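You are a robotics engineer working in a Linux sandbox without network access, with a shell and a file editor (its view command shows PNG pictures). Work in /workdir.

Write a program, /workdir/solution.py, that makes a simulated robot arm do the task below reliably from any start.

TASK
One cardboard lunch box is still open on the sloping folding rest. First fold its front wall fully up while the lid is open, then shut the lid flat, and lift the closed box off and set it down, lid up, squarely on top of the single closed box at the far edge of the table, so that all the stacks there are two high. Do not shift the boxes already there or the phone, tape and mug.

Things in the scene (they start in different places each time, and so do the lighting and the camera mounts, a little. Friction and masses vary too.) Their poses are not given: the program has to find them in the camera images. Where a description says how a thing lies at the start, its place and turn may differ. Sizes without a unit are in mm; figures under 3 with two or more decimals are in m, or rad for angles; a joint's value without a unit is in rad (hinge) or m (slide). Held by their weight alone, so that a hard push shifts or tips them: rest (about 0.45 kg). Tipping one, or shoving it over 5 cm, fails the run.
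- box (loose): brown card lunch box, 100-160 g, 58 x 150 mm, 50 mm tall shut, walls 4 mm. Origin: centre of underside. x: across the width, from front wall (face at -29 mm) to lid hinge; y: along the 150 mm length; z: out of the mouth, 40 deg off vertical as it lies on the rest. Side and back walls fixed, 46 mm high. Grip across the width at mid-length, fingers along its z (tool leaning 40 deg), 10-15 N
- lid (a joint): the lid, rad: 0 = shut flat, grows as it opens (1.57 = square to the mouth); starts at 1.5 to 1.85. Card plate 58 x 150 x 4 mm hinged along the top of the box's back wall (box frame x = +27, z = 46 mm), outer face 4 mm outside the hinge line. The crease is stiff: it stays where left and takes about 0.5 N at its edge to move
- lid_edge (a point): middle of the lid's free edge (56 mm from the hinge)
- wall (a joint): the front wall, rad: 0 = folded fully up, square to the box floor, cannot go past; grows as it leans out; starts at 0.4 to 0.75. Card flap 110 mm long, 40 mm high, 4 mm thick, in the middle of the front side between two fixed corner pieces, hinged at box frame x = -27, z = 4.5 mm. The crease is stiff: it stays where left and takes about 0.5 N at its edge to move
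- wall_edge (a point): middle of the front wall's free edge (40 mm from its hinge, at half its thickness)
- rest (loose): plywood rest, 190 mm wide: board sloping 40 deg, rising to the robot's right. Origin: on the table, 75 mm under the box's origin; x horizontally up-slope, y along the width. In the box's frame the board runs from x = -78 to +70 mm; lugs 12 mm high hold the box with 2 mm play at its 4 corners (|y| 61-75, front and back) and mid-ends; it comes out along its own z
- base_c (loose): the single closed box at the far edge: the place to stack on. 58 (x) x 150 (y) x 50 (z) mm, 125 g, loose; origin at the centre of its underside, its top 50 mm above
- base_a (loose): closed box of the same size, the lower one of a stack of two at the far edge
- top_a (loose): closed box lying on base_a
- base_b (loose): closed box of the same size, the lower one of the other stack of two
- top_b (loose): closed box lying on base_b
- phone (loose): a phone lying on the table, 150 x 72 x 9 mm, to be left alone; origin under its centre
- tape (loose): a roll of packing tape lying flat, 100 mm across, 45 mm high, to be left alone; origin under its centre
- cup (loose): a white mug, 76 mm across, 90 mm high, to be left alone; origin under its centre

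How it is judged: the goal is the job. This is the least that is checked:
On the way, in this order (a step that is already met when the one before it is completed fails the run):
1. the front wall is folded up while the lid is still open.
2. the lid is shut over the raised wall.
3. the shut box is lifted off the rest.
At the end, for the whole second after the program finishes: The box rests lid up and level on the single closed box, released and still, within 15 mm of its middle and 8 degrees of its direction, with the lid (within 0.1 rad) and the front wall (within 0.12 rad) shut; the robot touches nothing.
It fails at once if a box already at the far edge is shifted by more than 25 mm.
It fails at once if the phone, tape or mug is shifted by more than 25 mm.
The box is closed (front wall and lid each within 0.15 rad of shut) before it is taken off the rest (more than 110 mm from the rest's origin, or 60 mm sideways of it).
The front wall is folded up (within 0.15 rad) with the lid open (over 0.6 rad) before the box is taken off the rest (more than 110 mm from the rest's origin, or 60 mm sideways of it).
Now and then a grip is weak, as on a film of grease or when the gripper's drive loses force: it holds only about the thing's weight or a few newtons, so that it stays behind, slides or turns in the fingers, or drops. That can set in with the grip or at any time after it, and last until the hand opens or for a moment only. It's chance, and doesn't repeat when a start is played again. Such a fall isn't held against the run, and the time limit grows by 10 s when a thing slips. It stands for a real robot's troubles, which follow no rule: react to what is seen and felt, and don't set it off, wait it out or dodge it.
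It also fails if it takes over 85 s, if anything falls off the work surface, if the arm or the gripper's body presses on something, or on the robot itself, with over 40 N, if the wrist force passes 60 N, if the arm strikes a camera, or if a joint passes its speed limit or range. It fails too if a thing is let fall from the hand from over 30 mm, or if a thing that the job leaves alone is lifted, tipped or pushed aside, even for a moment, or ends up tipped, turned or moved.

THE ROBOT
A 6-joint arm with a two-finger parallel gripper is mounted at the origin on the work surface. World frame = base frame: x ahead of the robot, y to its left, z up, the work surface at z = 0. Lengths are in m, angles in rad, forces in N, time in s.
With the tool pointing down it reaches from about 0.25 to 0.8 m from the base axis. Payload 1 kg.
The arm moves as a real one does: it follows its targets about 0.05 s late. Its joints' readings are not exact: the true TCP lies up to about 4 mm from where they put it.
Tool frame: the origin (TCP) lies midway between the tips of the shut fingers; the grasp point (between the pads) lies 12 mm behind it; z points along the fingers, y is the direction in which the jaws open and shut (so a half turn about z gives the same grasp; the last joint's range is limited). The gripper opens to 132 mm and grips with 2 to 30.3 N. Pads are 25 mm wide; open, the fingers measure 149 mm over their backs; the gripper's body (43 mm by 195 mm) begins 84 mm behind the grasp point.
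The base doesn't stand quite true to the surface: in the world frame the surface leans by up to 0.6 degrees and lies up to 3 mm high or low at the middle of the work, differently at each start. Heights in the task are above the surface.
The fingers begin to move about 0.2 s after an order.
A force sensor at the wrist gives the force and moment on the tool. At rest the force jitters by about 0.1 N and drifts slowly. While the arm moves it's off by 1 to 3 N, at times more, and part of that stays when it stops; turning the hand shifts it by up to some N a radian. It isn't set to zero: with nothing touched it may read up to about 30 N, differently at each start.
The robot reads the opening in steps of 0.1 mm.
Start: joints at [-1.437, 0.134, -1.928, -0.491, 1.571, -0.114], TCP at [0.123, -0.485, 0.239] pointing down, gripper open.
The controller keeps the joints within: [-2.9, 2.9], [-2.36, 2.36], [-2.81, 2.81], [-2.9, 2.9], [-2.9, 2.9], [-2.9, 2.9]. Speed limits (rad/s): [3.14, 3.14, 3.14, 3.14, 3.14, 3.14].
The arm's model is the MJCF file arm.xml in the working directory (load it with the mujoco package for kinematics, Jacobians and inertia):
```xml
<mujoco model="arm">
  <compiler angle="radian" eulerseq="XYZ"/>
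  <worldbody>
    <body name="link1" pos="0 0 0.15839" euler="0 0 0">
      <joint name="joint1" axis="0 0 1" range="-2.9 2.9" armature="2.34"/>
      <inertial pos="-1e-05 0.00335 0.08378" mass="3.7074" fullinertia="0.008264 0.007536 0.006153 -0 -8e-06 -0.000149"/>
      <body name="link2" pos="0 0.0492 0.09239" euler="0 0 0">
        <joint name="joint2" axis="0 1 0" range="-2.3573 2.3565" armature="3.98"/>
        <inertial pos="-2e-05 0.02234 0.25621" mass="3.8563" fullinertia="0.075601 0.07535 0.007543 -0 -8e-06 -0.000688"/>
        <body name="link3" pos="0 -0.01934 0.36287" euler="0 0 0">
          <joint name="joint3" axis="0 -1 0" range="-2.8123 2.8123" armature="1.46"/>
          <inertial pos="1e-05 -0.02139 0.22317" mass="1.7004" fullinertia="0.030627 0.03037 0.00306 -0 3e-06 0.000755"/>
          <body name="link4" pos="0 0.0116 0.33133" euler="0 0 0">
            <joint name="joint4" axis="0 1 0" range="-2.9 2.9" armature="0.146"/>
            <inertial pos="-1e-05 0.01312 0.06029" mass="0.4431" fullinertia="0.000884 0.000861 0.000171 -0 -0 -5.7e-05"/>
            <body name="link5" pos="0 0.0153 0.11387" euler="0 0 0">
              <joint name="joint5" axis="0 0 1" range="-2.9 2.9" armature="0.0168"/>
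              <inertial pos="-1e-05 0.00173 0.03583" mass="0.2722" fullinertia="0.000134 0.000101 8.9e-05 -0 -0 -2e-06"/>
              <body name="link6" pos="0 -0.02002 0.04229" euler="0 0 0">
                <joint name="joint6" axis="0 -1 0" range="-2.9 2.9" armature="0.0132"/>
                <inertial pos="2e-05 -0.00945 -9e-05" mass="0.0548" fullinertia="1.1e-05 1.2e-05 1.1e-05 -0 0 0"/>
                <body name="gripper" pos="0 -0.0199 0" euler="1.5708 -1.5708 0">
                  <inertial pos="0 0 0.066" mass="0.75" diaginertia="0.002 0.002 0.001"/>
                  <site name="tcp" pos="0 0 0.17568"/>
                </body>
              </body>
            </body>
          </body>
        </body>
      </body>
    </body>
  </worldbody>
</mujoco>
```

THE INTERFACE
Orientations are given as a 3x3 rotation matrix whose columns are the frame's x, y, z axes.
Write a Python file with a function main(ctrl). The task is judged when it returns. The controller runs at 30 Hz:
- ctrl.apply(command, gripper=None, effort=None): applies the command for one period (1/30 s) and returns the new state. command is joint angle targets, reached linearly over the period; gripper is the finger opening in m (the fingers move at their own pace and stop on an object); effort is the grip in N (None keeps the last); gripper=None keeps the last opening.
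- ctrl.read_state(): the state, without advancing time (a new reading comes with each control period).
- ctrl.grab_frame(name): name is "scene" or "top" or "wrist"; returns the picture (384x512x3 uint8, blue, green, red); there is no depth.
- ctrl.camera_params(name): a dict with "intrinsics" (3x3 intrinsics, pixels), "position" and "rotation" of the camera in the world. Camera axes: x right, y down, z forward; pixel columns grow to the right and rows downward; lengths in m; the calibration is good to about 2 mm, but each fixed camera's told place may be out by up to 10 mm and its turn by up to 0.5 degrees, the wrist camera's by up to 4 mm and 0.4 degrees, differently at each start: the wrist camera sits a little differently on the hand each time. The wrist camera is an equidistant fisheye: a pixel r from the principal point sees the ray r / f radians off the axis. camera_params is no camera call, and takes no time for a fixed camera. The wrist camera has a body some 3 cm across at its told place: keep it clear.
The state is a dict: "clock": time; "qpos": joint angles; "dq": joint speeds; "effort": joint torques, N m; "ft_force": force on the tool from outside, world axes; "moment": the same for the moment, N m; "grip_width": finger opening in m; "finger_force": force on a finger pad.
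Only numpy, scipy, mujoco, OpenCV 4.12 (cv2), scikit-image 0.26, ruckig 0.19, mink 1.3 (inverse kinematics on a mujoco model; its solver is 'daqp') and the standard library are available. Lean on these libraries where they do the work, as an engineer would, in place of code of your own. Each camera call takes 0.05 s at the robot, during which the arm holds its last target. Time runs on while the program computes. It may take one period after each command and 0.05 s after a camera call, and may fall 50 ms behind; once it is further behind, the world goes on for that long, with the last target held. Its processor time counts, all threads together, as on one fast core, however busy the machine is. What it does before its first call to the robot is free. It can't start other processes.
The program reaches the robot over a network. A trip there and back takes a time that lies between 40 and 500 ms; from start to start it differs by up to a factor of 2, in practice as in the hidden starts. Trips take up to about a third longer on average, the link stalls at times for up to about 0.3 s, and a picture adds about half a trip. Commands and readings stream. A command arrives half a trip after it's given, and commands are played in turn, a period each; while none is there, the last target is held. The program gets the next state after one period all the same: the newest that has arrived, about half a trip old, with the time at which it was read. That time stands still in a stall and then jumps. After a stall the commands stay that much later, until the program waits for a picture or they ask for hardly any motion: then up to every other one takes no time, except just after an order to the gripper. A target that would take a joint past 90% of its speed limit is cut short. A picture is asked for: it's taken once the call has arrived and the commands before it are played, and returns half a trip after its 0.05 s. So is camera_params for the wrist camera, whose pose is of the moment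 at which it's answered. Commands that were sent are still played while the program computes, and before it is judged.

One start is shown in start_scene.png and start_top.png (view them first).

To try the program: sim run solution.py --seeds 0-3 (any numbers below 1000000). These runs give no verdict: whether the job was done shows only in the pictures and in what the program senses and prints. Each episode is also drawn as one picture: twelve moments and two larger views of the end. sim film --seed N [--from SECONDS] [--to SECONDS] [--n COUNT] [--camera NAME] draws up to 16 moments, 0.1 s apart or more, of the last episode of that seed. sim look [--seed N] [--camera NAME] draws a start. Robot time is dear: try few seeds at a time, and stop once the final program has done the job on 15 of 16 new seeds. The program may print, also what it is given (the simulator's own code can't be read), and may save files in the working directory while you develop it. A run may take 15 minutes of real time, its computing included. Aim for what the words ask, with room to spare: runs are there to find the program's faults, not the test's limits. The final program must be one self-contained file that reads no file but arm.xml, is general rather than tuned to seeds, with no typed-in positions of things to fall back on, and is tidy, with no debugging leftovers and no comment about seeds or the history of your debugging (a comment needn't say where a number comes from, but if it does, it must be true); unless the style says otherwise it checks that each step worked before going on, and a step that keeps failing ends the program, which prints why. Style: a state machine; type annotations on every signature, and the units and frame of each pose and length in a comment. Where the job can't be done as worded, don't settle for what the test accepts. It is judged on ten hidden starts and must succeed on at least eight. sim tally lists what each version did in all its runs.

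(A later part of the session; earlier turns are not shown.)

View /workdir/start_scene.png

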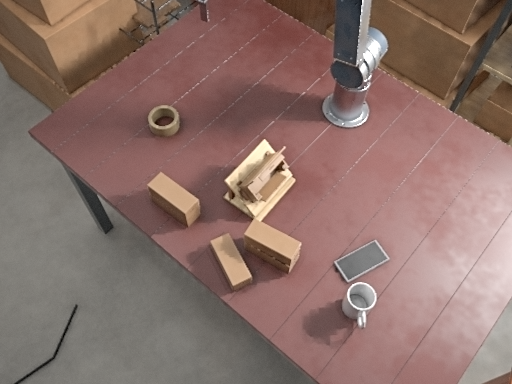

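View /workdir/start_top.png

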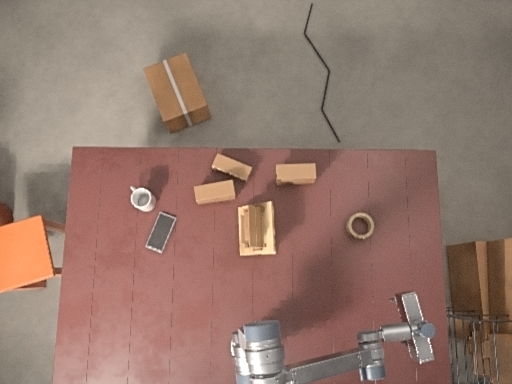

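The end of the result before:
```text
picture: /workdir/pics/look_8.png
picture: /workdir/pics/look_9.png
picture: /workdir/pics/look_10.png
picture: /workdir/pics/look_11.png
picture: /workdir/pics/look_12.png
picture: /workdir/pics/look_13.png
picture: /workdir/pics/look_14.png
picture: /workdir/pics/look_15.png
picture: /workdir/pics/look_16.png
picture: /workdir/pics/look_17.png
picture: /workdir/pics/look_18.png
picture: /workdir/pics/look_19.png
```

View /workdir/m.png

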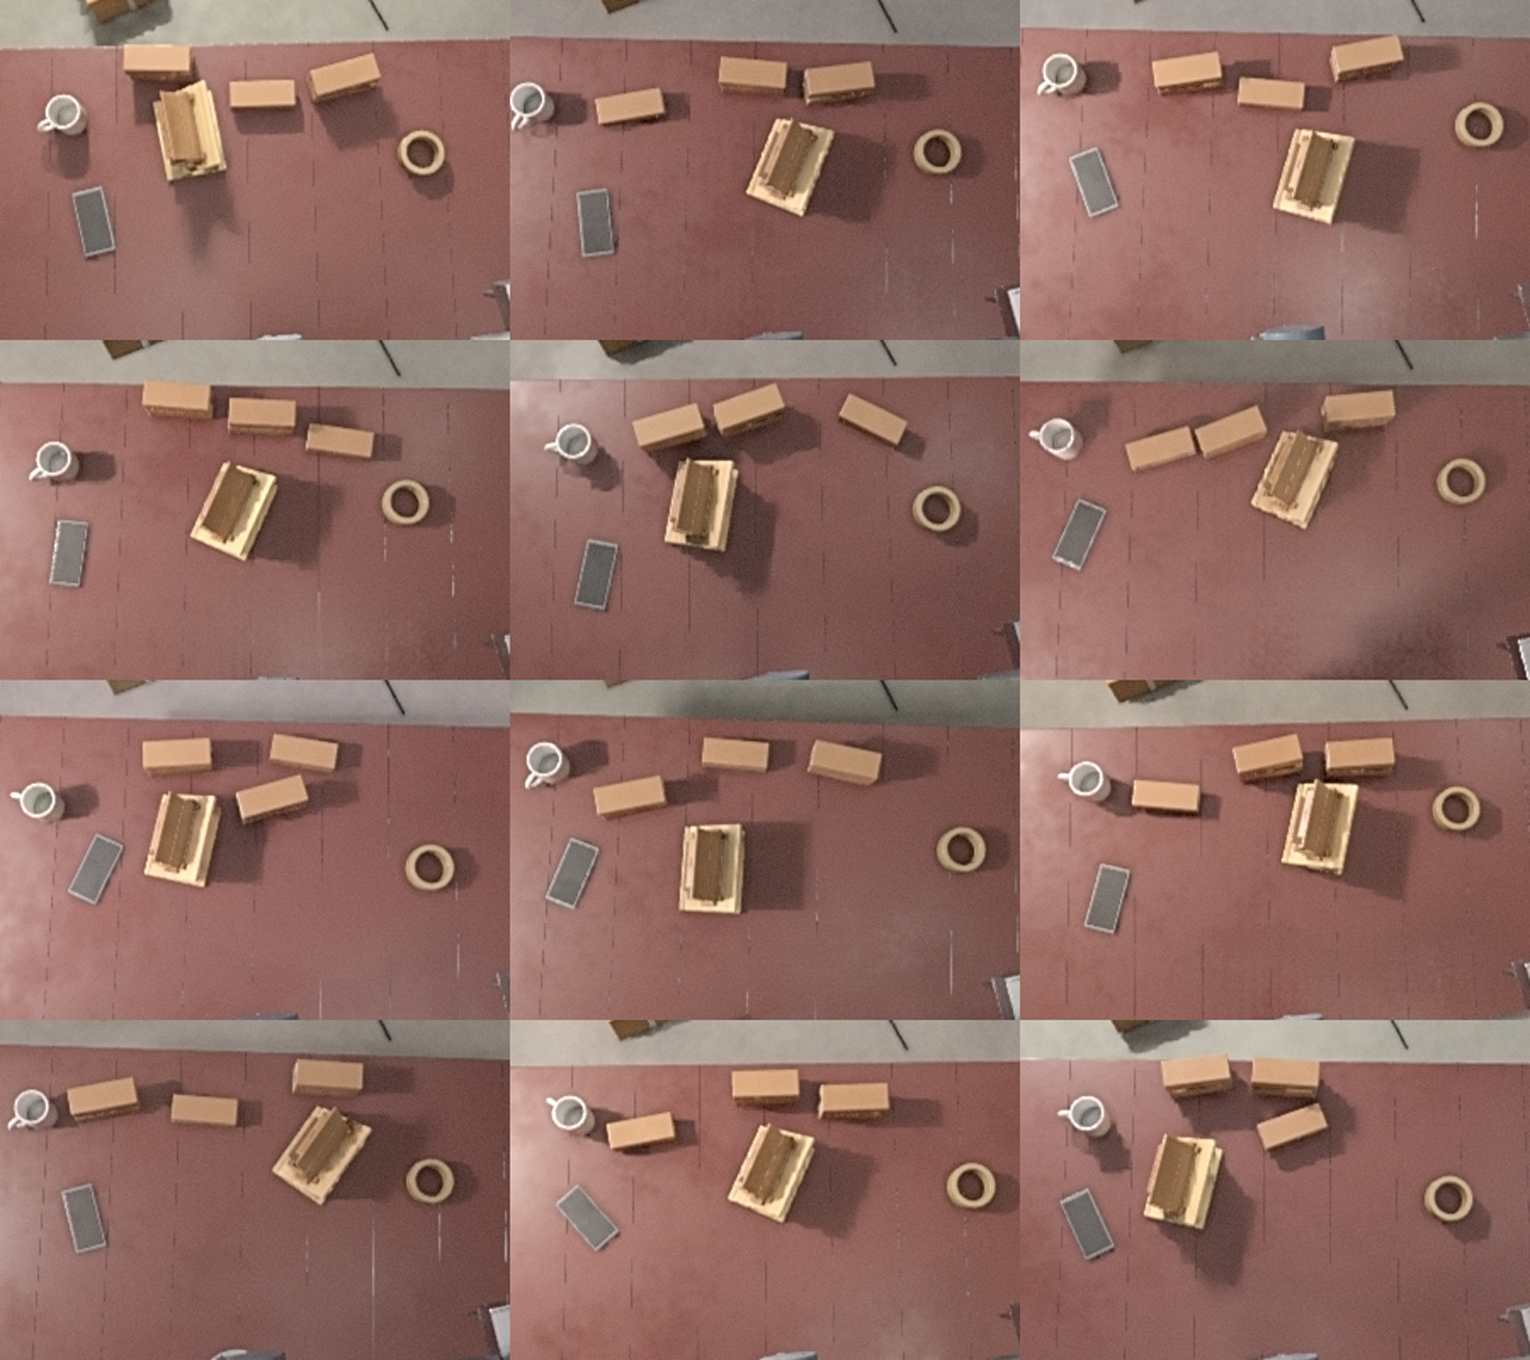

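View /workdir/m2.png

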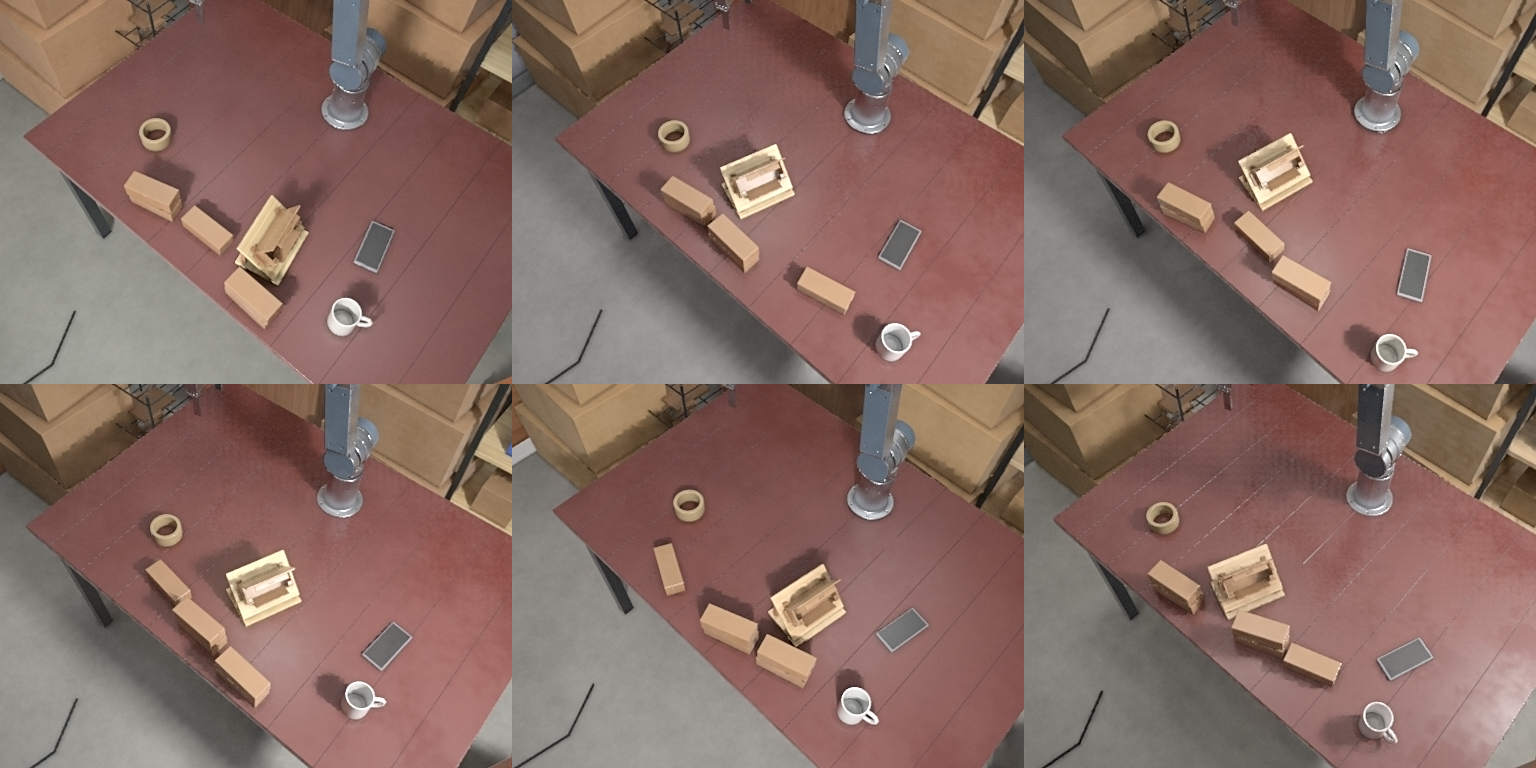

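```bash
cd /workdir; mkdir -p data; cat > probe0.py <<'E'
import numpy as np, mujoco, cv2, pickle, time, os
np.set_printoptions(precision=4,suppress=True)
def main(ctrl):
    m=mujoco.MjModel.from_xml_path('arm.xml'); d=mujoco.MjData(m)
    s=ctrl.read_state(); print(s)
    out={}
    for n in ('scene','top','wrist'):
        p=ctrl.camera_params(n); im=ctrl.grab_frame(n); print(n,p,ctrl.read_state()['clock'])
        out[n]=(p,im)
    d.qpos[:]=s['qpos']; mujoco.mj_kinematics(m,d)
    R=d.site_xmat[0].reshape(3,3); t=d.site_xpos[0]
    print(R,t); p=out['wrist'][0]
    print(R.T@(np.array(p['position'])-t)); print(R.T@np.array(p['rotation']))
    print(os.getcwd())
    pickle.dump(out,open(f'data/p0_{int(time.time()*1000)}.pkl','wb'))
E
sim run probe0.py --seeds 0-1; ls data
```

```text
seed 0: ran (1.88 s)
  peaks (forces smoothed over 0.04 s; joint_speed as a share of its limit): {'wrist_N': 0.04, 'joint_speed': 0.0}
  printed:
    {'clock': 0.0, 'qpos': array([-1.4368,  0.1345, -1.9283, -0.4906,  1.5708, -0.1138]), 'dq': array([ 0.0002, -0.0002,  0.0032, -0.0004, -0.0003, -0.0003]), 'effort': array([ -0.0235, -12.1597,  12.7088,  -1.9452,   0.0021,   0.0016]), 'ft_force': array([  9.5748,  18.814 , -31.5397]), 'moment': array([ 0.6568, -0.0174,  0.1898]), 'finger_force': 0.0, 'grip_width': 0.13178600000000001}
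    scene {'intrinsics': array([[507.6672,   0.    , 250.7845],
           [  0.    , 507.6672, 196.7509],
           [  0.    ,   0.    ,   1.    ]]), 'position': array([1.0521, 0.4855, 1.4041]), 'rotation': array([[-0.6744,  0.639 , -0.3701],
           [ 0.7382,  0.5934, -0.3208],
           [ 0.0146, -0.4895, -0.8719]])} 0.1333
    top {'intrinsics': array([[431.2974,   0.    , 254.6107],
           [  0.    , 431.2974, 199.8322],
           [  0.    ,   0.    ,   1.    ]]), 'position': array([ 0.2732, -0.0106,  1.6909]), 'rotation': array([[-0.0102, -0.9867,  0.1622],
           [-0.9999,  0.0109,  0.0034],
           [-0.0051, -0.1621, -0.9868]])} 0.2667
    wrist {'intrinsics': array([[312.4212,   0.    , 254.2846],
           [  0.    , 312.4212, 195.0526],
           [  0.    ,   0.    ,   1.    ]]), 'position': array([ 0.1381, -0.5653,  0.3929]), 'rotation': array([[-0.9694, -0.2345, -0.0731],
           [-0.2457,  0.9257,  0.2876],
           [ 0.0002,  0.2968, -0.9549]])} 0.55
    [[ 0.2453 -0.9695 -0.0002]
     [-0.9695 -0.2453  0.0014]
     [-0.0014 -0.0002 -1.    ]] [ 0.1226 -0.4845  0.238 ]
    [ 0.0819  0.0047 -0.155 ]
    [[ 0.0004 -0.9553 -0.2955]
     [ 1.      0.0003  0.0005]
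     [-0.0004 -0.2955  0.9553]]
    /workdir
seed 1: ran (1.82 s)
  peaks (forces smoothed over 0.04 s; joint_speed as a share of its limit): {'wrist_N': 0.03, 'joint_speed': 0.0}
  printed:
    {'clock': 0.0, 'qpos': array([-1.4368,  0.1345, -1.9283, -0.4906,  1.5708, -0.1138]), 'dq': array([ 0.0001, -0.0002,  0.0041,  0.0005,  0.0008,  0.0009]), 'effort': array([  0.106 , -12.2457,  12.6837,  -1.9407,   0.0129,   0.0038]), 'ft_force': array([  2.9154, -17.6427,  -8.125 ]), 'moment': array([ 0.0531, -0.0171,  0.0671]), 'finger_force': 0.0, 'grip_width': 0.13178600000000001}
    scene {'intrinsics': array([[507.6672,   0.    , 250.7845],
           [  0.    , 507.6672, 196.7509],
           [  0.    ,   0.    ,   1.    ]]), 'position': array([1.0675, 0.4738, 1.3517]), 'rotation': array([[-0.6505,  0.6563, -0.3823],
           [ 0.7594,  0.5691, -0.3153],
           [ 0.0107, -0.4954, -0.8686]])} 0.1167
    top {'intrinsics': array([[431.2974,   0.    , 254.6107],
           [  0.    , 431.2974, 199.8322],
           [  0.    ,   0.    ,   1.    ]]), 'position': array([0.2645, 0.0118, 1.7082]), 'rotation': array([[-0.0198, -0.9868,  0.1604],
           [-0.9998,  0.0207,  0.004 ],
           [-0.0073, -0.1603, -0.987 ]])} 0.2667
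    wrist {'intrinsics': array([[312.4212,   0.    , 254.2846],
           [  0.    , 312.4212, 195.0526],
           [  0.    ,   0.    ,   1.    ]]), 'position': array([ 0.1381, -0.5653,  0.3929]), 'rotation': array([[-0.9694, -0.2345, -0.0731],
           [-0.2457,  0.9257,  0.2876],
           [ 0.0002,  0.2968, -0.9549]])} 0.4917
    [[ 0.2453 -0.9695 -0.0002]
     [-0.9695 -0.2453  0.0014]
     [-0.0014 -0.0002 -1.    ]] [ 0.1226 -0.4845  0.238 ]
    [ 0.0819  0.0047 -0.155 ]
    [[ 0.0004 -0.9554 -0.2955]
     [ 1.      0.0003  0.0005]
     [-0.0004 -0.2955  0.9554]]
    /workdir
2 run
p0_1799213701100.pkl
p0_1799213701482.pkl
```

```bash
cd /workdir; python -c "
import cv2,numpy as np
ims=[cv2.imread(f'pics/look_{i}.png')[120:320,110:410] for i in range(8,20)]
o=[]
for im in ims[:6]+ims[9:]:
    im=cv2.GaussianBlur(im,(0,0),0.7)
    f=im.astype(float)+1; b,g,r=f[...,0],f[...,1],f[...,2]
    a=np.clip((g-b)/r*600+40,0,255).astype(np.uint8)
    h=np.clip((g-b)/np.maximum(r-b,10)*255,0,255).astype(np.uint8)
    o.append(np.hstack([cv2.applyColorMap(a,cv2.COLORMAP_TURBO),cv2.applyColorMap(h,cv2.COLORMAP_TURBO)]))
m=np.vstack([np.hstack(o[i*3:i*3+3]) for i in range(3)])
cv2.imwrite('m.png',m)
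"
```

View /workdir/m.png

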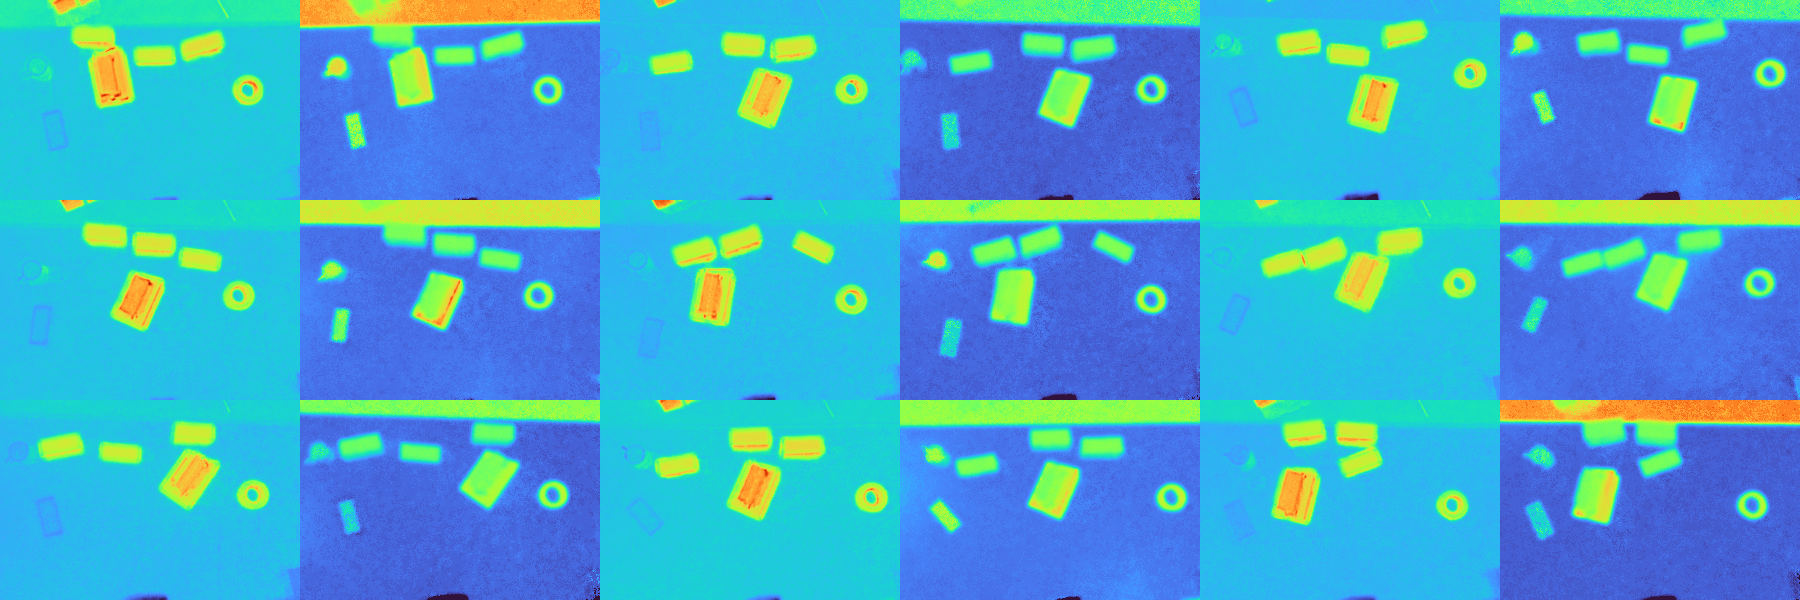

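```bash
cd /workdir; cat > probe1.py <<'E'
import numpy as np, mujoco, cv2, pickle, time, os, mink
from scipy.spatial.transform import Rotation as Rot
np.set_printoptions(precision=4,suppress=True)
m=mujoco.MjModel.from_xml_path('arm.xml'); cfg=mink.Configuration(m)
task=mink.FrameTask('tcp','site',1.0,0.3,lm_damping=1e-3)
def fk(q):
    cfg.update(q); return cfg.get_transform_frame_to_world('tcp','site').as_matrix()
def ik(T,q):
    cfg.update(q); task.set_target(mink.SE3.from_matrix(T))
    for i in range(60):
        v=mink.solve_ik(cfg,[task],1.0,'daqp',1e-6); v*=min(1,0.3/max(1e-9,abs(v).max())); cfg.integrate_inplace(v,1.0)
        if abs(v).max()<1e-5: break
    return cfg.q.copy()
def P(p=(0,0,0),e=(0,0,0)):
    T=np.eye(4); T[:3,3]=p; T[:3,:3]=Rot.from_euler('xyz',e).as_matrix(); return T
def rough(p,im):
    f=cv2.GaussianBlur(im,(0,0),0.7).astype(np.float32)+1
    a=(f[...,1]-f[...,0])/f[...,2]; mask=(a>0.13).astype(np.float32)
    X,Y=np.meshgrid(np.arange(0.2,0.9,0.004),np.arange(-0.5,0.5,0.004))
    W=np.stack([X,Y,X*0+0.06],-1); c=(W-p['position'])@p['rotation']@p['intrinsics'].T
    r=cv2.remap(mask,(c[...,0]/c[...,2]).astype(np.float32),(c[...,1]/c[...,2]).astype(np.float32),1)
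    best=(-1e9,)
    u,v=np.meshgrid(np.arange(-35,36)*.004,np.arange(-35,36)*.004)
    for th in np.radians(np.arange(-45,46,2)):
        a_=u*np.cos(th)+v*np.sin(th); b_=-u*np.sin(th)+v*np.cos(th)
        ins=(abs(a_)<.1)&(abs(b_)<.07); out=(abs(a_)<.115)&(abs(b_)<.085)&~ins
        s=cv2.filter2D(r,-1,(ins/ins.sum()-0.3*out/out.sum()).astype(np.float32))
        i=np.unravel_index(s.argmax(),s.shape)
        if s[i]>best[0]: best=(s[i],X[i],Y[i],th)
    return best
def main(ctrl):
    s=ctrl.read_state(); q=s['qpos'].copy()
    out={n:(ctrl.camera_params(n),ctrl.grab_frame(n)) for n in ('scene','top','wrist')}
    out['q0']=q.copy()
    _,x,y,th=rough(*out['top']); print(x,y,th)
    B=P((x,y,0.075),(0,0,th-np.pi/2))@P(e=(0,-np.radians(40),0))
    G=np.eye(4); G[:3,:3]=[[0,1,0],[1,0,0],[0,0,-1]]
    out['B']=B; out['views']=[]
    def go(T,g=None,dur=None):
        nonlocal q
        seed=q.copy(); seed[0]=np.arctan2(T[1,3],T[0,3]); q1=ik(T,seed)
        n=int(30*max(0.8,abs(q1-q).max()/0.8))
        for i in range(1,n+1):
            u=i/n; ctrl.apply(q+(q1-q)*(u**3*(10-15*u+6*u*u)),g)
        q=q1
        for i in range(6): ctrl.apply(q)
        im=ctrl.grab_frame('wrist'); p=ctrl.camera_params('wrist'); s=ctrl.apply(q)
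        Tc=np.eye(4); Tc[:3,:3]=p['rotation']; Tc[:3,3]=p['position']
        print(s['clock'],q,(s['qpos']-q)*1000,(np.linalg.inv(fk(s['qpos']))@Tc)[:3,3],s['ft_force'])
        out['views'].append((p,im,s,q.copy()))
    go(P((x-0.04,y,0.30),(0,0,th-np.pi/2))@G)
    go(B@P((-0.0,-0.04,0.16))@G)
    go(B@P((-0.06,-0.04,0.12))@G,0.0)
    go(B@P((-0.075,0,0.06))@G,0.0)
    go(B@P((-0.06,-0.04,0.16))@G,0.08)
    go(P((0.58,0,0.26),(0,0,-np.pi/2))@G,0.08)
    pickle.dump(out,open(f'data/p1_{int(time.time()*1000)}.pkl','wb'))
E
sim run probe1.py --seeds 1-2; python -c "
import pickle,glob,cv2,numpy as np
for k,f in enumerate(sorted(glob.glob('data/p1_*'))):
    o=pickle.load(open(f,'rb')); ims=[v[1] for v in o['views']]
    cv2.imwrite(f'm{k}.png',np.vstack([np.hstack(ims[:3]),np.hstack(ims[3:])]))
"
```

View /workdir/m0.png

View /workdir/m1.png

```text
seed 1: ran (10.77 s, 0.06 s of it while the program computed)
  peaks (forces smoothed over 0.04 s; joint_speed as a share of its limit): {'wrist_N': 4.19, 'joint_speed': 0.49}
  printed:
    0.5400000000000003 0.14800000000000058 0.19198621771937624
    3.0 [ 0.1787  0.1239 -1.7385 -0.2916  1.5708 -0.0133] [ 0.4946  0.2427  0.0265 -0.0778  0.2884 -0.0653] [ 0.0819  0.0047 -0.1549] [  3.5816 -12.4111  -8.1256]
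    4.2583 [ 0.5965  0.4385 -1.6628 -0.2114  0.9386  0.5097] [ 0.5267 -2.0607  0.2668  0.0709  0.121   0.0542] [ 0.0818  0.0047 -0.155 ] [  3.5661 -11.1818  -9.7878]
    5.5167 [ 0.6277  0.5687 -1.692  -0.3496  0.9487  0.5461] [-0.1763  1.2989  0.6529 -0.062  -0.1933  0.0477] [ 0.0819  0.0048 -0.1549] [  3.6067 -11.074   -9.4816]
    6.7667 [ 0.5611  0.7274 -1.6475 -0.5102  0.9279  0.4676] [ 0.678   1.1904 -0.2587 -0.2712  0.1077  0.0478] [ 0.0819  0.0047 -0.1549] [  3.5521 -11.0532  -9.6655]
    8.025 [ 0.6659  0.5455 -1.6032 -0.2121  0.9619  0.59  ] [-0.9361 -0.9769  0.7077 -0.2322 -0.2611 -0.1769] [ 0.082   0.0049 -0.1548] [  3.556  -10.8789  -9.7131]
    9.4083 [-0.098   0.3147 -1.6275 -0.3714  1.5708 -0.098 ] [0.6749 1.6058 0.5371 0.6183 0.1267 0.2192] [ 0.0819  0.0048 -0.155 ] [  4.196  -12.9848  -7.9924]
seed 2: ran (10.28 s, 0.07 s of it while the program computed)
  peaks (forces smoothed over 0.04 s; joint_speed as a share of its limit): {'wrist_N': 1.95, 'joint_speed': 0.49}
  printed:
    0.48000000000000026 -0.08399999999999963 -0.3665191429188092
    2.4083 [-0.3157 -0.0791 -1.9467 -0.2968  1.5708  0.0508] [ 1.4202 -0.5745  0.2026 -0.1063  0.0111 -0.0812] [ 0.0819  0.0047 -0.155 ] [ -0.8896  -5.8803 -26.9301]
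    3.6583 [ 0.1831  0.337  -1.7649 -0.118   0.9907  0.6746] [ 0.3081  1.0724 -1.0099  0.0305  0.121   0.0636] [ 0.0818  0.0047 -0.1549] [ -0.6216  -5.772  -27.7838]
    4.9083 [ 0.2139  0.4774 -1.7967 -0.272   1.0033  0.708 ] [-0.2156  0.7522  0.6516  0.0934 -0.114   0.038 ] [ 0.082   0.0048 -0.155 ] [ -0.6082  -5.6477 -27.8293]
    6.1667 [ 0.1369  0.627  -1.7902 -0.4617  0.9727  0.6234] [ 0.6212  0.9225 -0.4263 -0.2607  0.2324  0.0859] [ 0.0818  0.0046 -0.155 ] [ -0.7082  -5.6275 -27.7015]
    7.425 [ 0.2512  0.4611 -1.696  -0.1339  1.0193  0.7478] [-0.9308 -0.231   0.9557 -0.2561 -0.2897 -0.1863] [ 0.082   0.0048 -0.1549] [ -0.808   -5.7745 -27.8431]
    8.9167 [-0.098   0.3147 -1.6275 -0.3714  1.5708 -0.098 ] [ 1.7134  0.9438 -0.4583  0.5605 -0.008   0.1754] [ 0.0819  0.0045 -0.1547] [ -1.0852  -5.4915 -27.1532]
seed 1 drawn, picture: /workdir/pics/film_4_1.png
seed 2 drawn, picture: /workdir/pics/film_4_2.png
2 run
```

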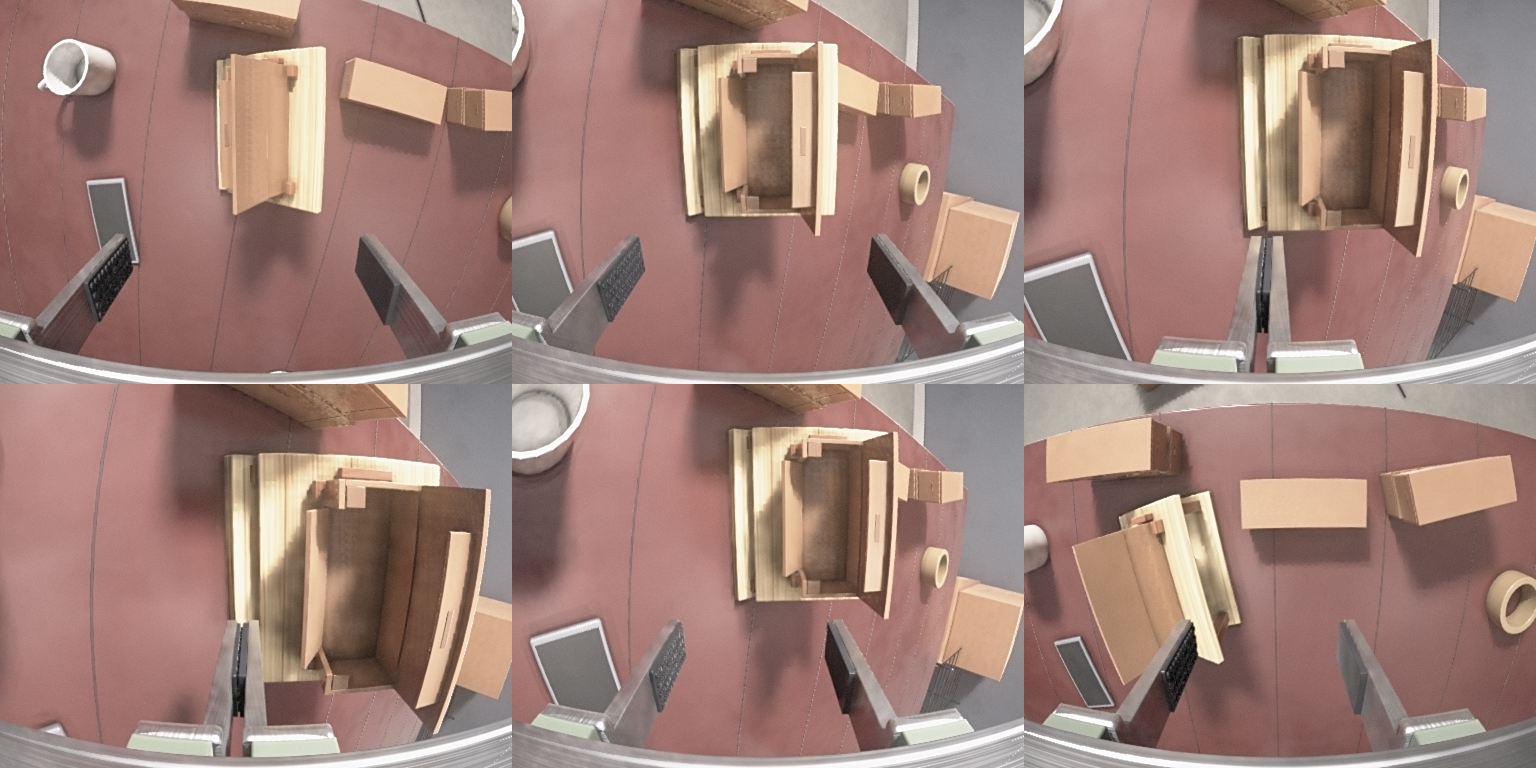

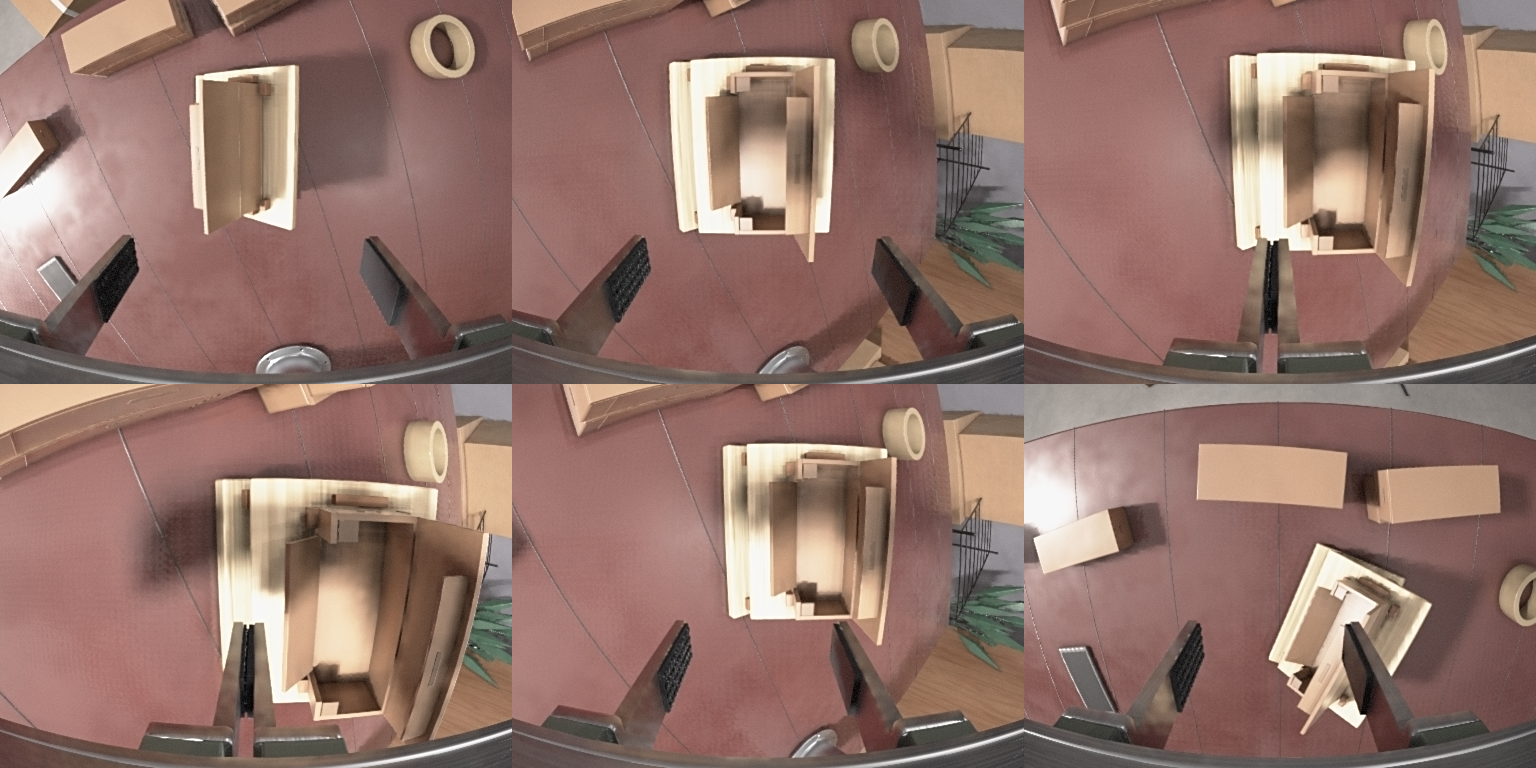

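```bash
cd /workdir; python -c "
import pickle,glob,cv2,numpy as np
r=[]
for k,f in enumerate(sorted(glob.glob('data/p1_*'))):
    o=pickle.load(open(f,'rb')); ims=[v[1] for v in o['views']]
    r.append(np.hstack([cv2.resize(ims[2][20:300,190:450],None,fx=3,fy=3,interpolation=cv2.INTER_CUBIC),cv2.resize(ims[3][70:350,200:500],None,fx=3,fy=3,interpolation=cv2.INTER_CUBIC)]))
cv2.imwrite('m.png',np.vstack(r))
"
```

View /workdir/m.png

View /workdir/pics/film_4_1.png

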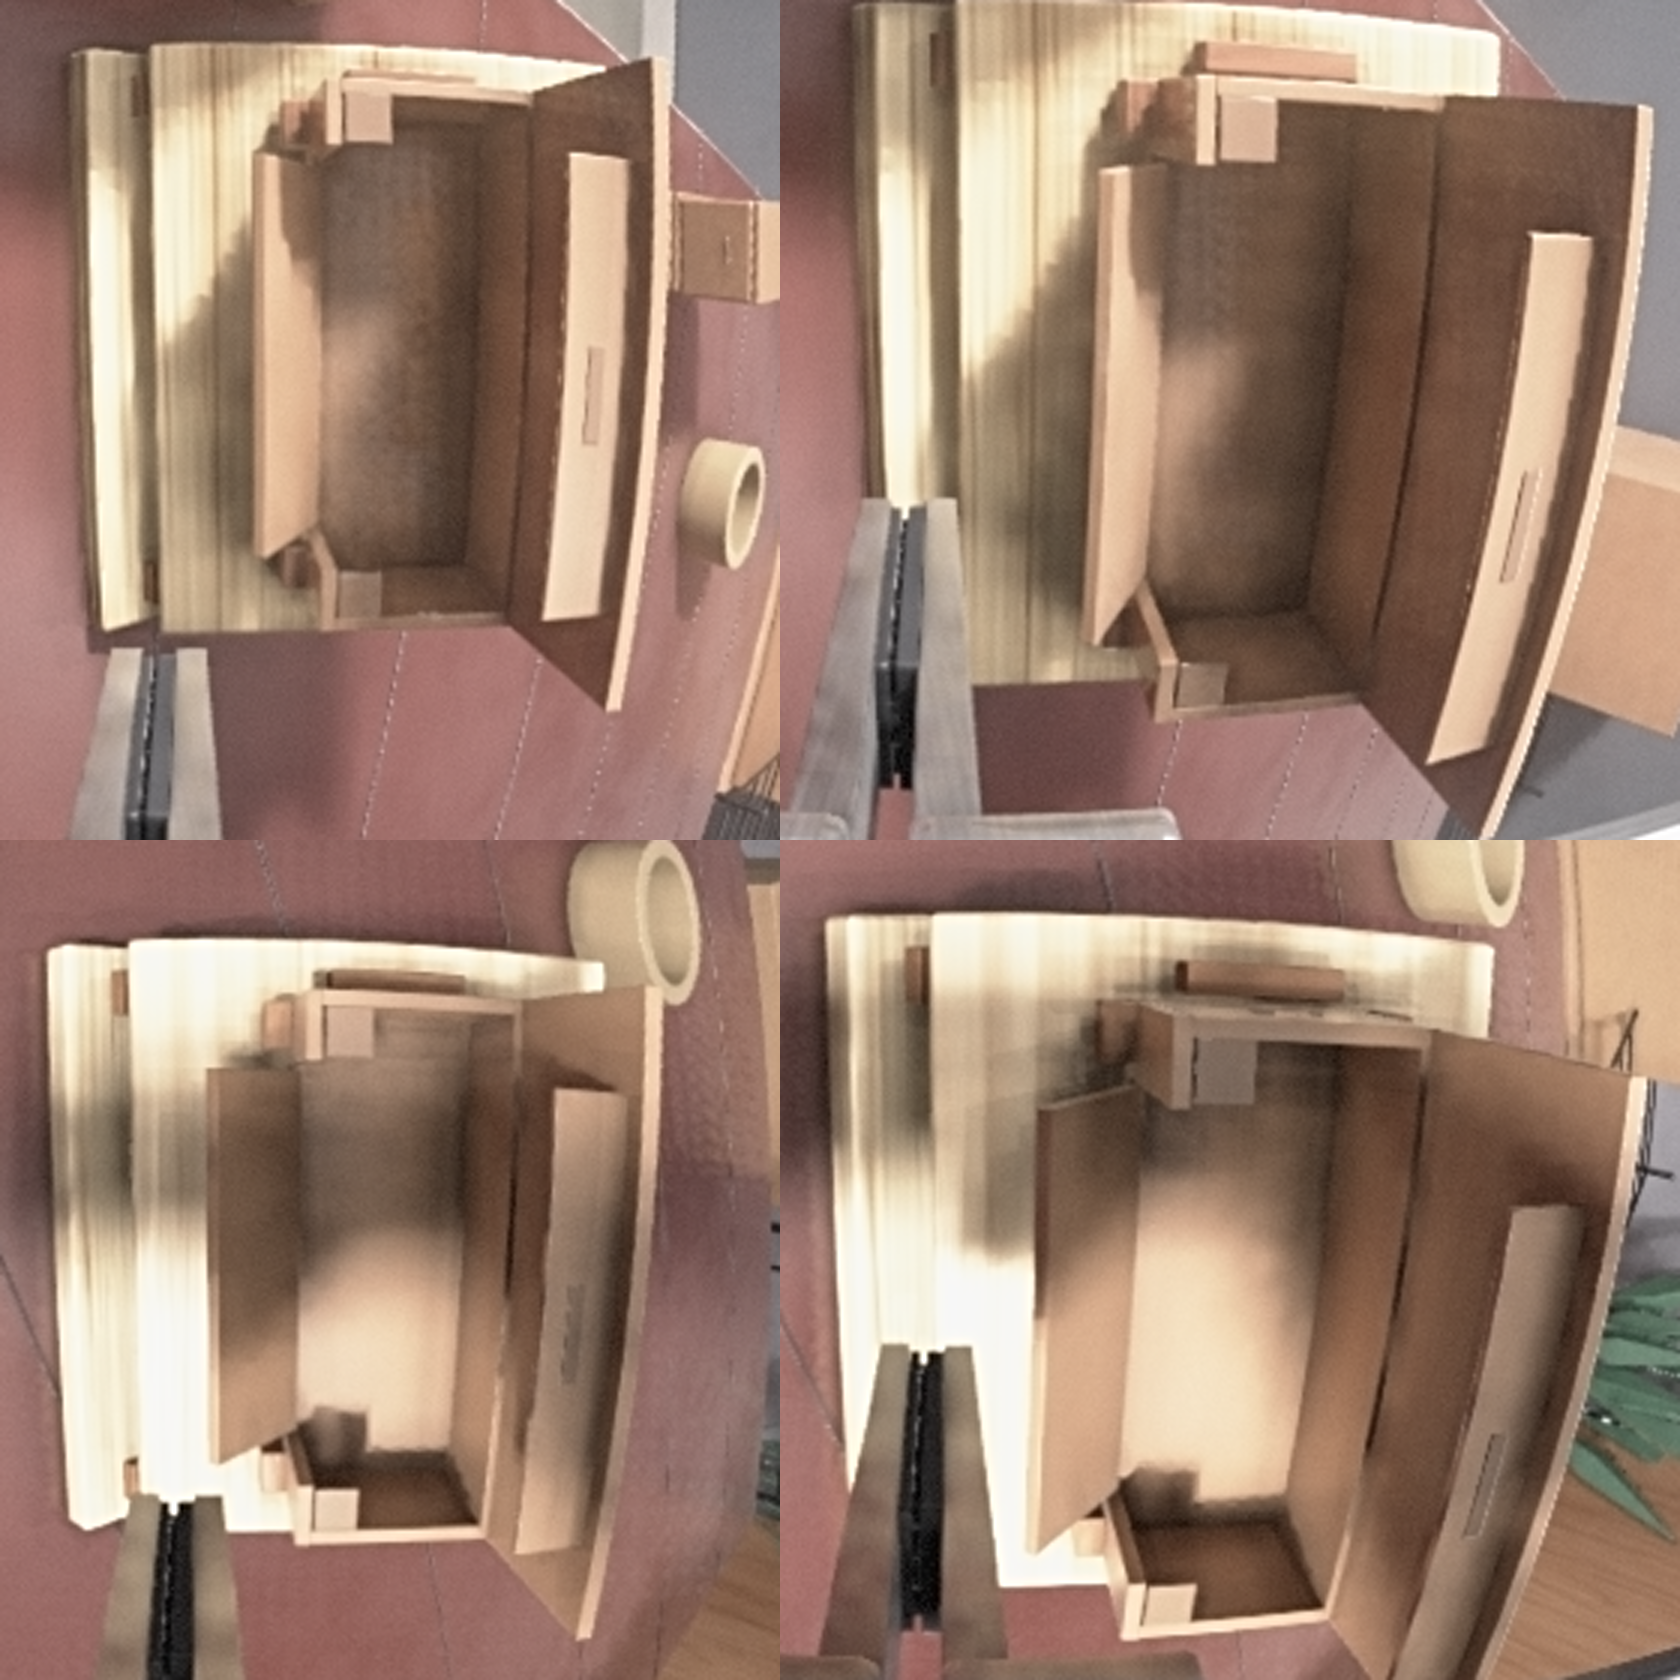

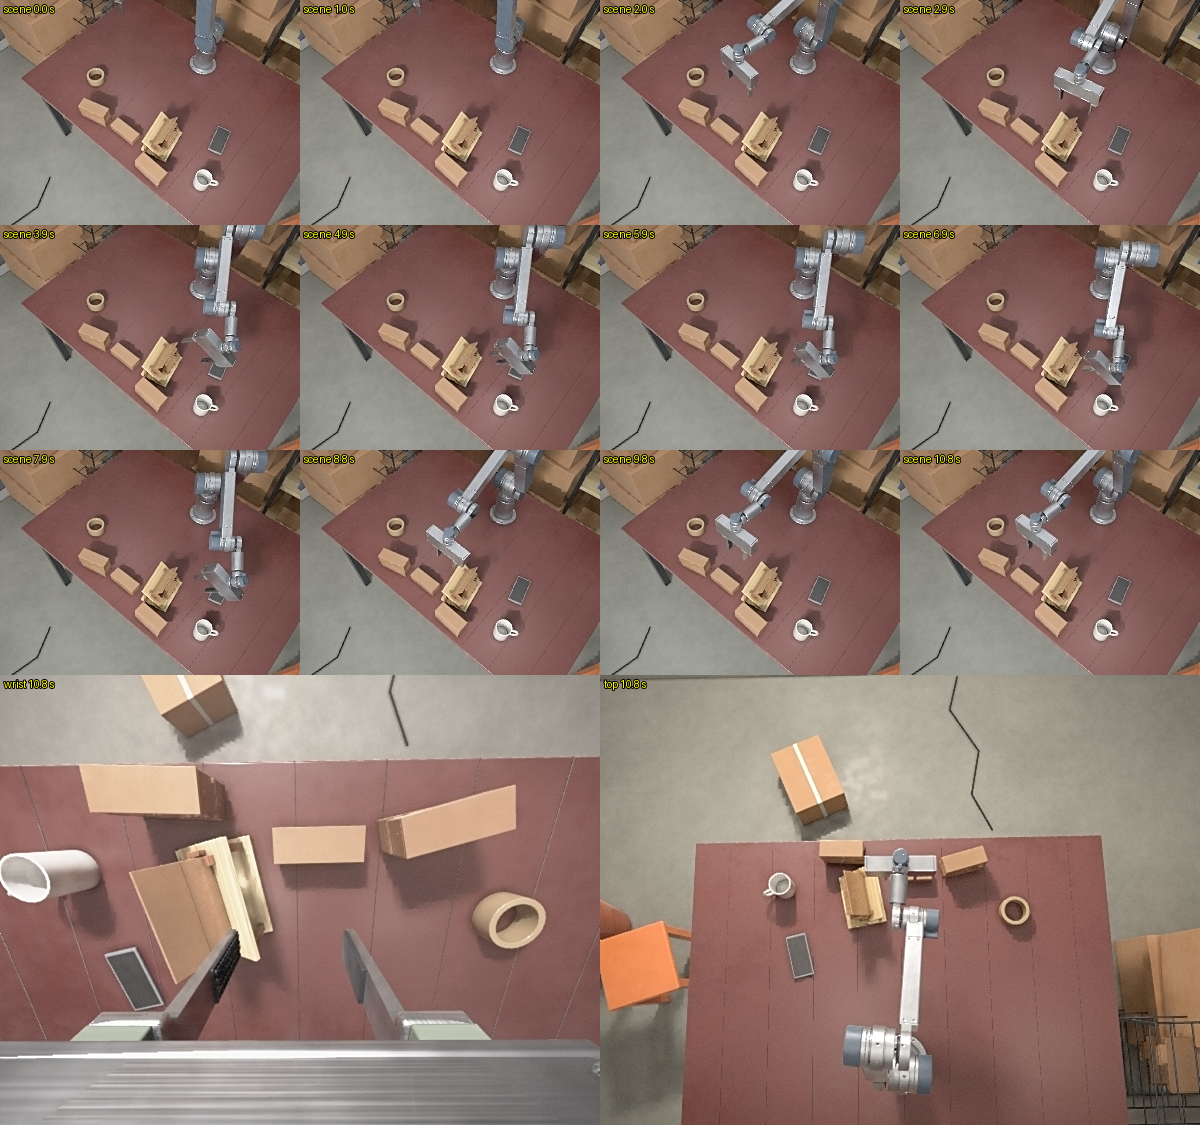

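```bash
cd /workdir; python -c "
import pickle,glob,cv2,numpy as np
r=[]
def z(im,x,y):
    o=cv2.resize(im[y:y+130,x:x+110],None,fx=5,fy=5,interpolation=cv2.INTER_CUBIC)
    for i in range(0,110,10): cv2.putText(o,str(x+i),(i*5,10),0,0.35,(0,255,255)); cv2.line(o,(i*5+2,12),(i*5+2,20),(0,255,255))
    for i in range(0,130,10): cv2.putText(o,str(y+i),(0,i*5+5),0,0.35,(0,255,255)); cv2.line(o,(22,i*5+2),(30,i*5+2),(0,255,255))
    return o
for k,f in enumerate(sorted(glob.glob('data/p1_*'))):
    o=pickle.load(open(f,'rb')); ims=[v[1] for v in o['views']]
    w=o['wrist'][1]
    r.append(np.hstack([z(w,40,220),z(w,340,220),z(ims[2],190,220)]))
    print([v[2]['grip_width'] for v in o['views']])
cv2.imwrite('m.png',np.vstack(r))
"
```

View /workdir/m.png

```text
[0.13178600000000001, 0.13178600000000001, 0.000524, 0.000524, 0.080041, 0.080041]
[0.13178600000000001, 0.13178600000000001, 0.000524, 0.000524, 0.080041, 0.080041]
```

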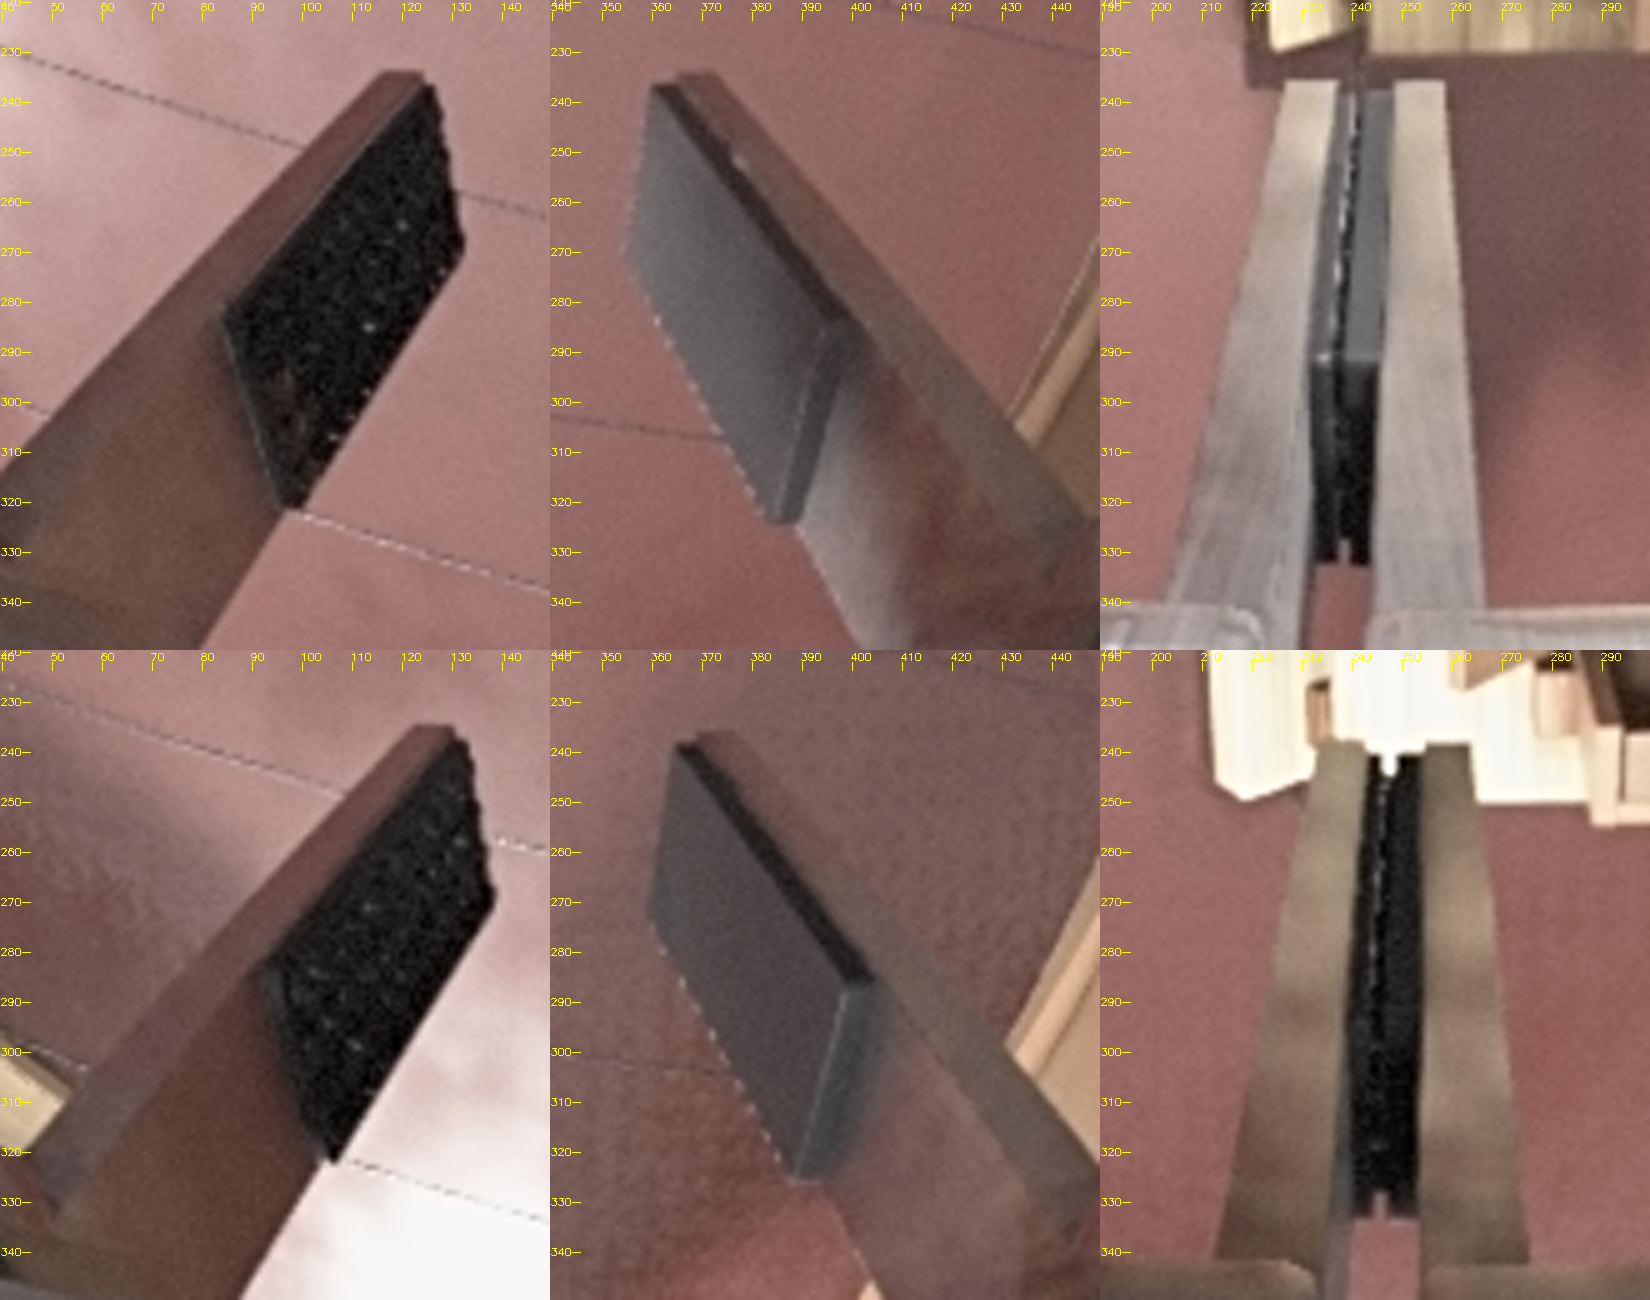

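```bash
cd /workdir; cat > t.py <<'E'
import numpy as np
from scipy.optimize import least_squares
np.set_printoptions(precision=2,suppress=True)
R=np.array([[0,-0.9553,-0.2955],[1,0,0],[0,-0.2955,0.9553]]); c0=np.array([81.9,4.7,-155])
def proj(P,c):
    p=(np.array(P)-c)@R; r=np.hypot(p[:,0],p[:,1]); th=np.arctan2(r,p[:,2])
    return p[:,:2]*(312.4212*th/r)[:,None]+[254.2846,195.0526]
obs=[[(360,236.5),(354.5,270),(394.5,284),(384,324),(126,237),(132.5,269),(100,321),(365,234),(373,234),(116,234),(124,234),(227,236),(258.5,236),(446,324)],
     [(364.5,238.5),(359,272),(399,287),(388,326),(133,238),(138.5,270),(107,322),(369,236),(377,236),(122,234.5),(130,234.5),(232.5,237.5),(263.5,238.5),(np.nan,np.nan)]]
def f(x):
    w,z0,z1,wf,t0,t1=x[6:]; h=65.9
    P=[(w,h,z0),(-w,h,z0),(w,h,z1),(-w,h,z1),(w,-h,z0),(-w,-h,z0),(-w,-h,z1),(wf,h+t0,0),(wf,h+t1,0),(wf,-h-t1,0),(wf,-h-t0,0),(wf,-t1-.26,0),(wf,t1+.26,0)]
    return np.r_[(proj(P,c0+x[:3])-obs[0][:13]).ravel(),(proj(P,c0+x[3:6])-obs[1][:13]).ravel(),(w-12.5)*0.0,x[[0,3]]*0.05]
s=least_squares(f,[0]*6+[12.5,0,-40,12.5,3,8.5]); print(s.x,s.fun)
E
python t.py
```

```text
[  0.77   1.83  -0.12   2.39  -1.26  -1.15  10.93  -2.38 -52.11  11.34
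   3.27   8.35] [ 0.32  0.34  0.8   0.38 -0.09  0.95  0.18  0.07  1.23 -0.9   0.54  0.17
 -0.19 -0.17 -0.53  0.27 -0.4   0.   -0.16 -0.73 -0.46 -0.44 -0.43 -0.14
 -0.39 -0.03 -0.06  0.02  0.27 -0.43  0.02 -0.79  0.65 -1.41  0.12  0.12
  0.21  0.93  0.07  0.9  -0.53 -0.05 -0.55 -0.33 -0.43  0.77 -0.67  1.07
 -0.1   0.3   0.19 -0.65 -0.    0.04  0.12]
```

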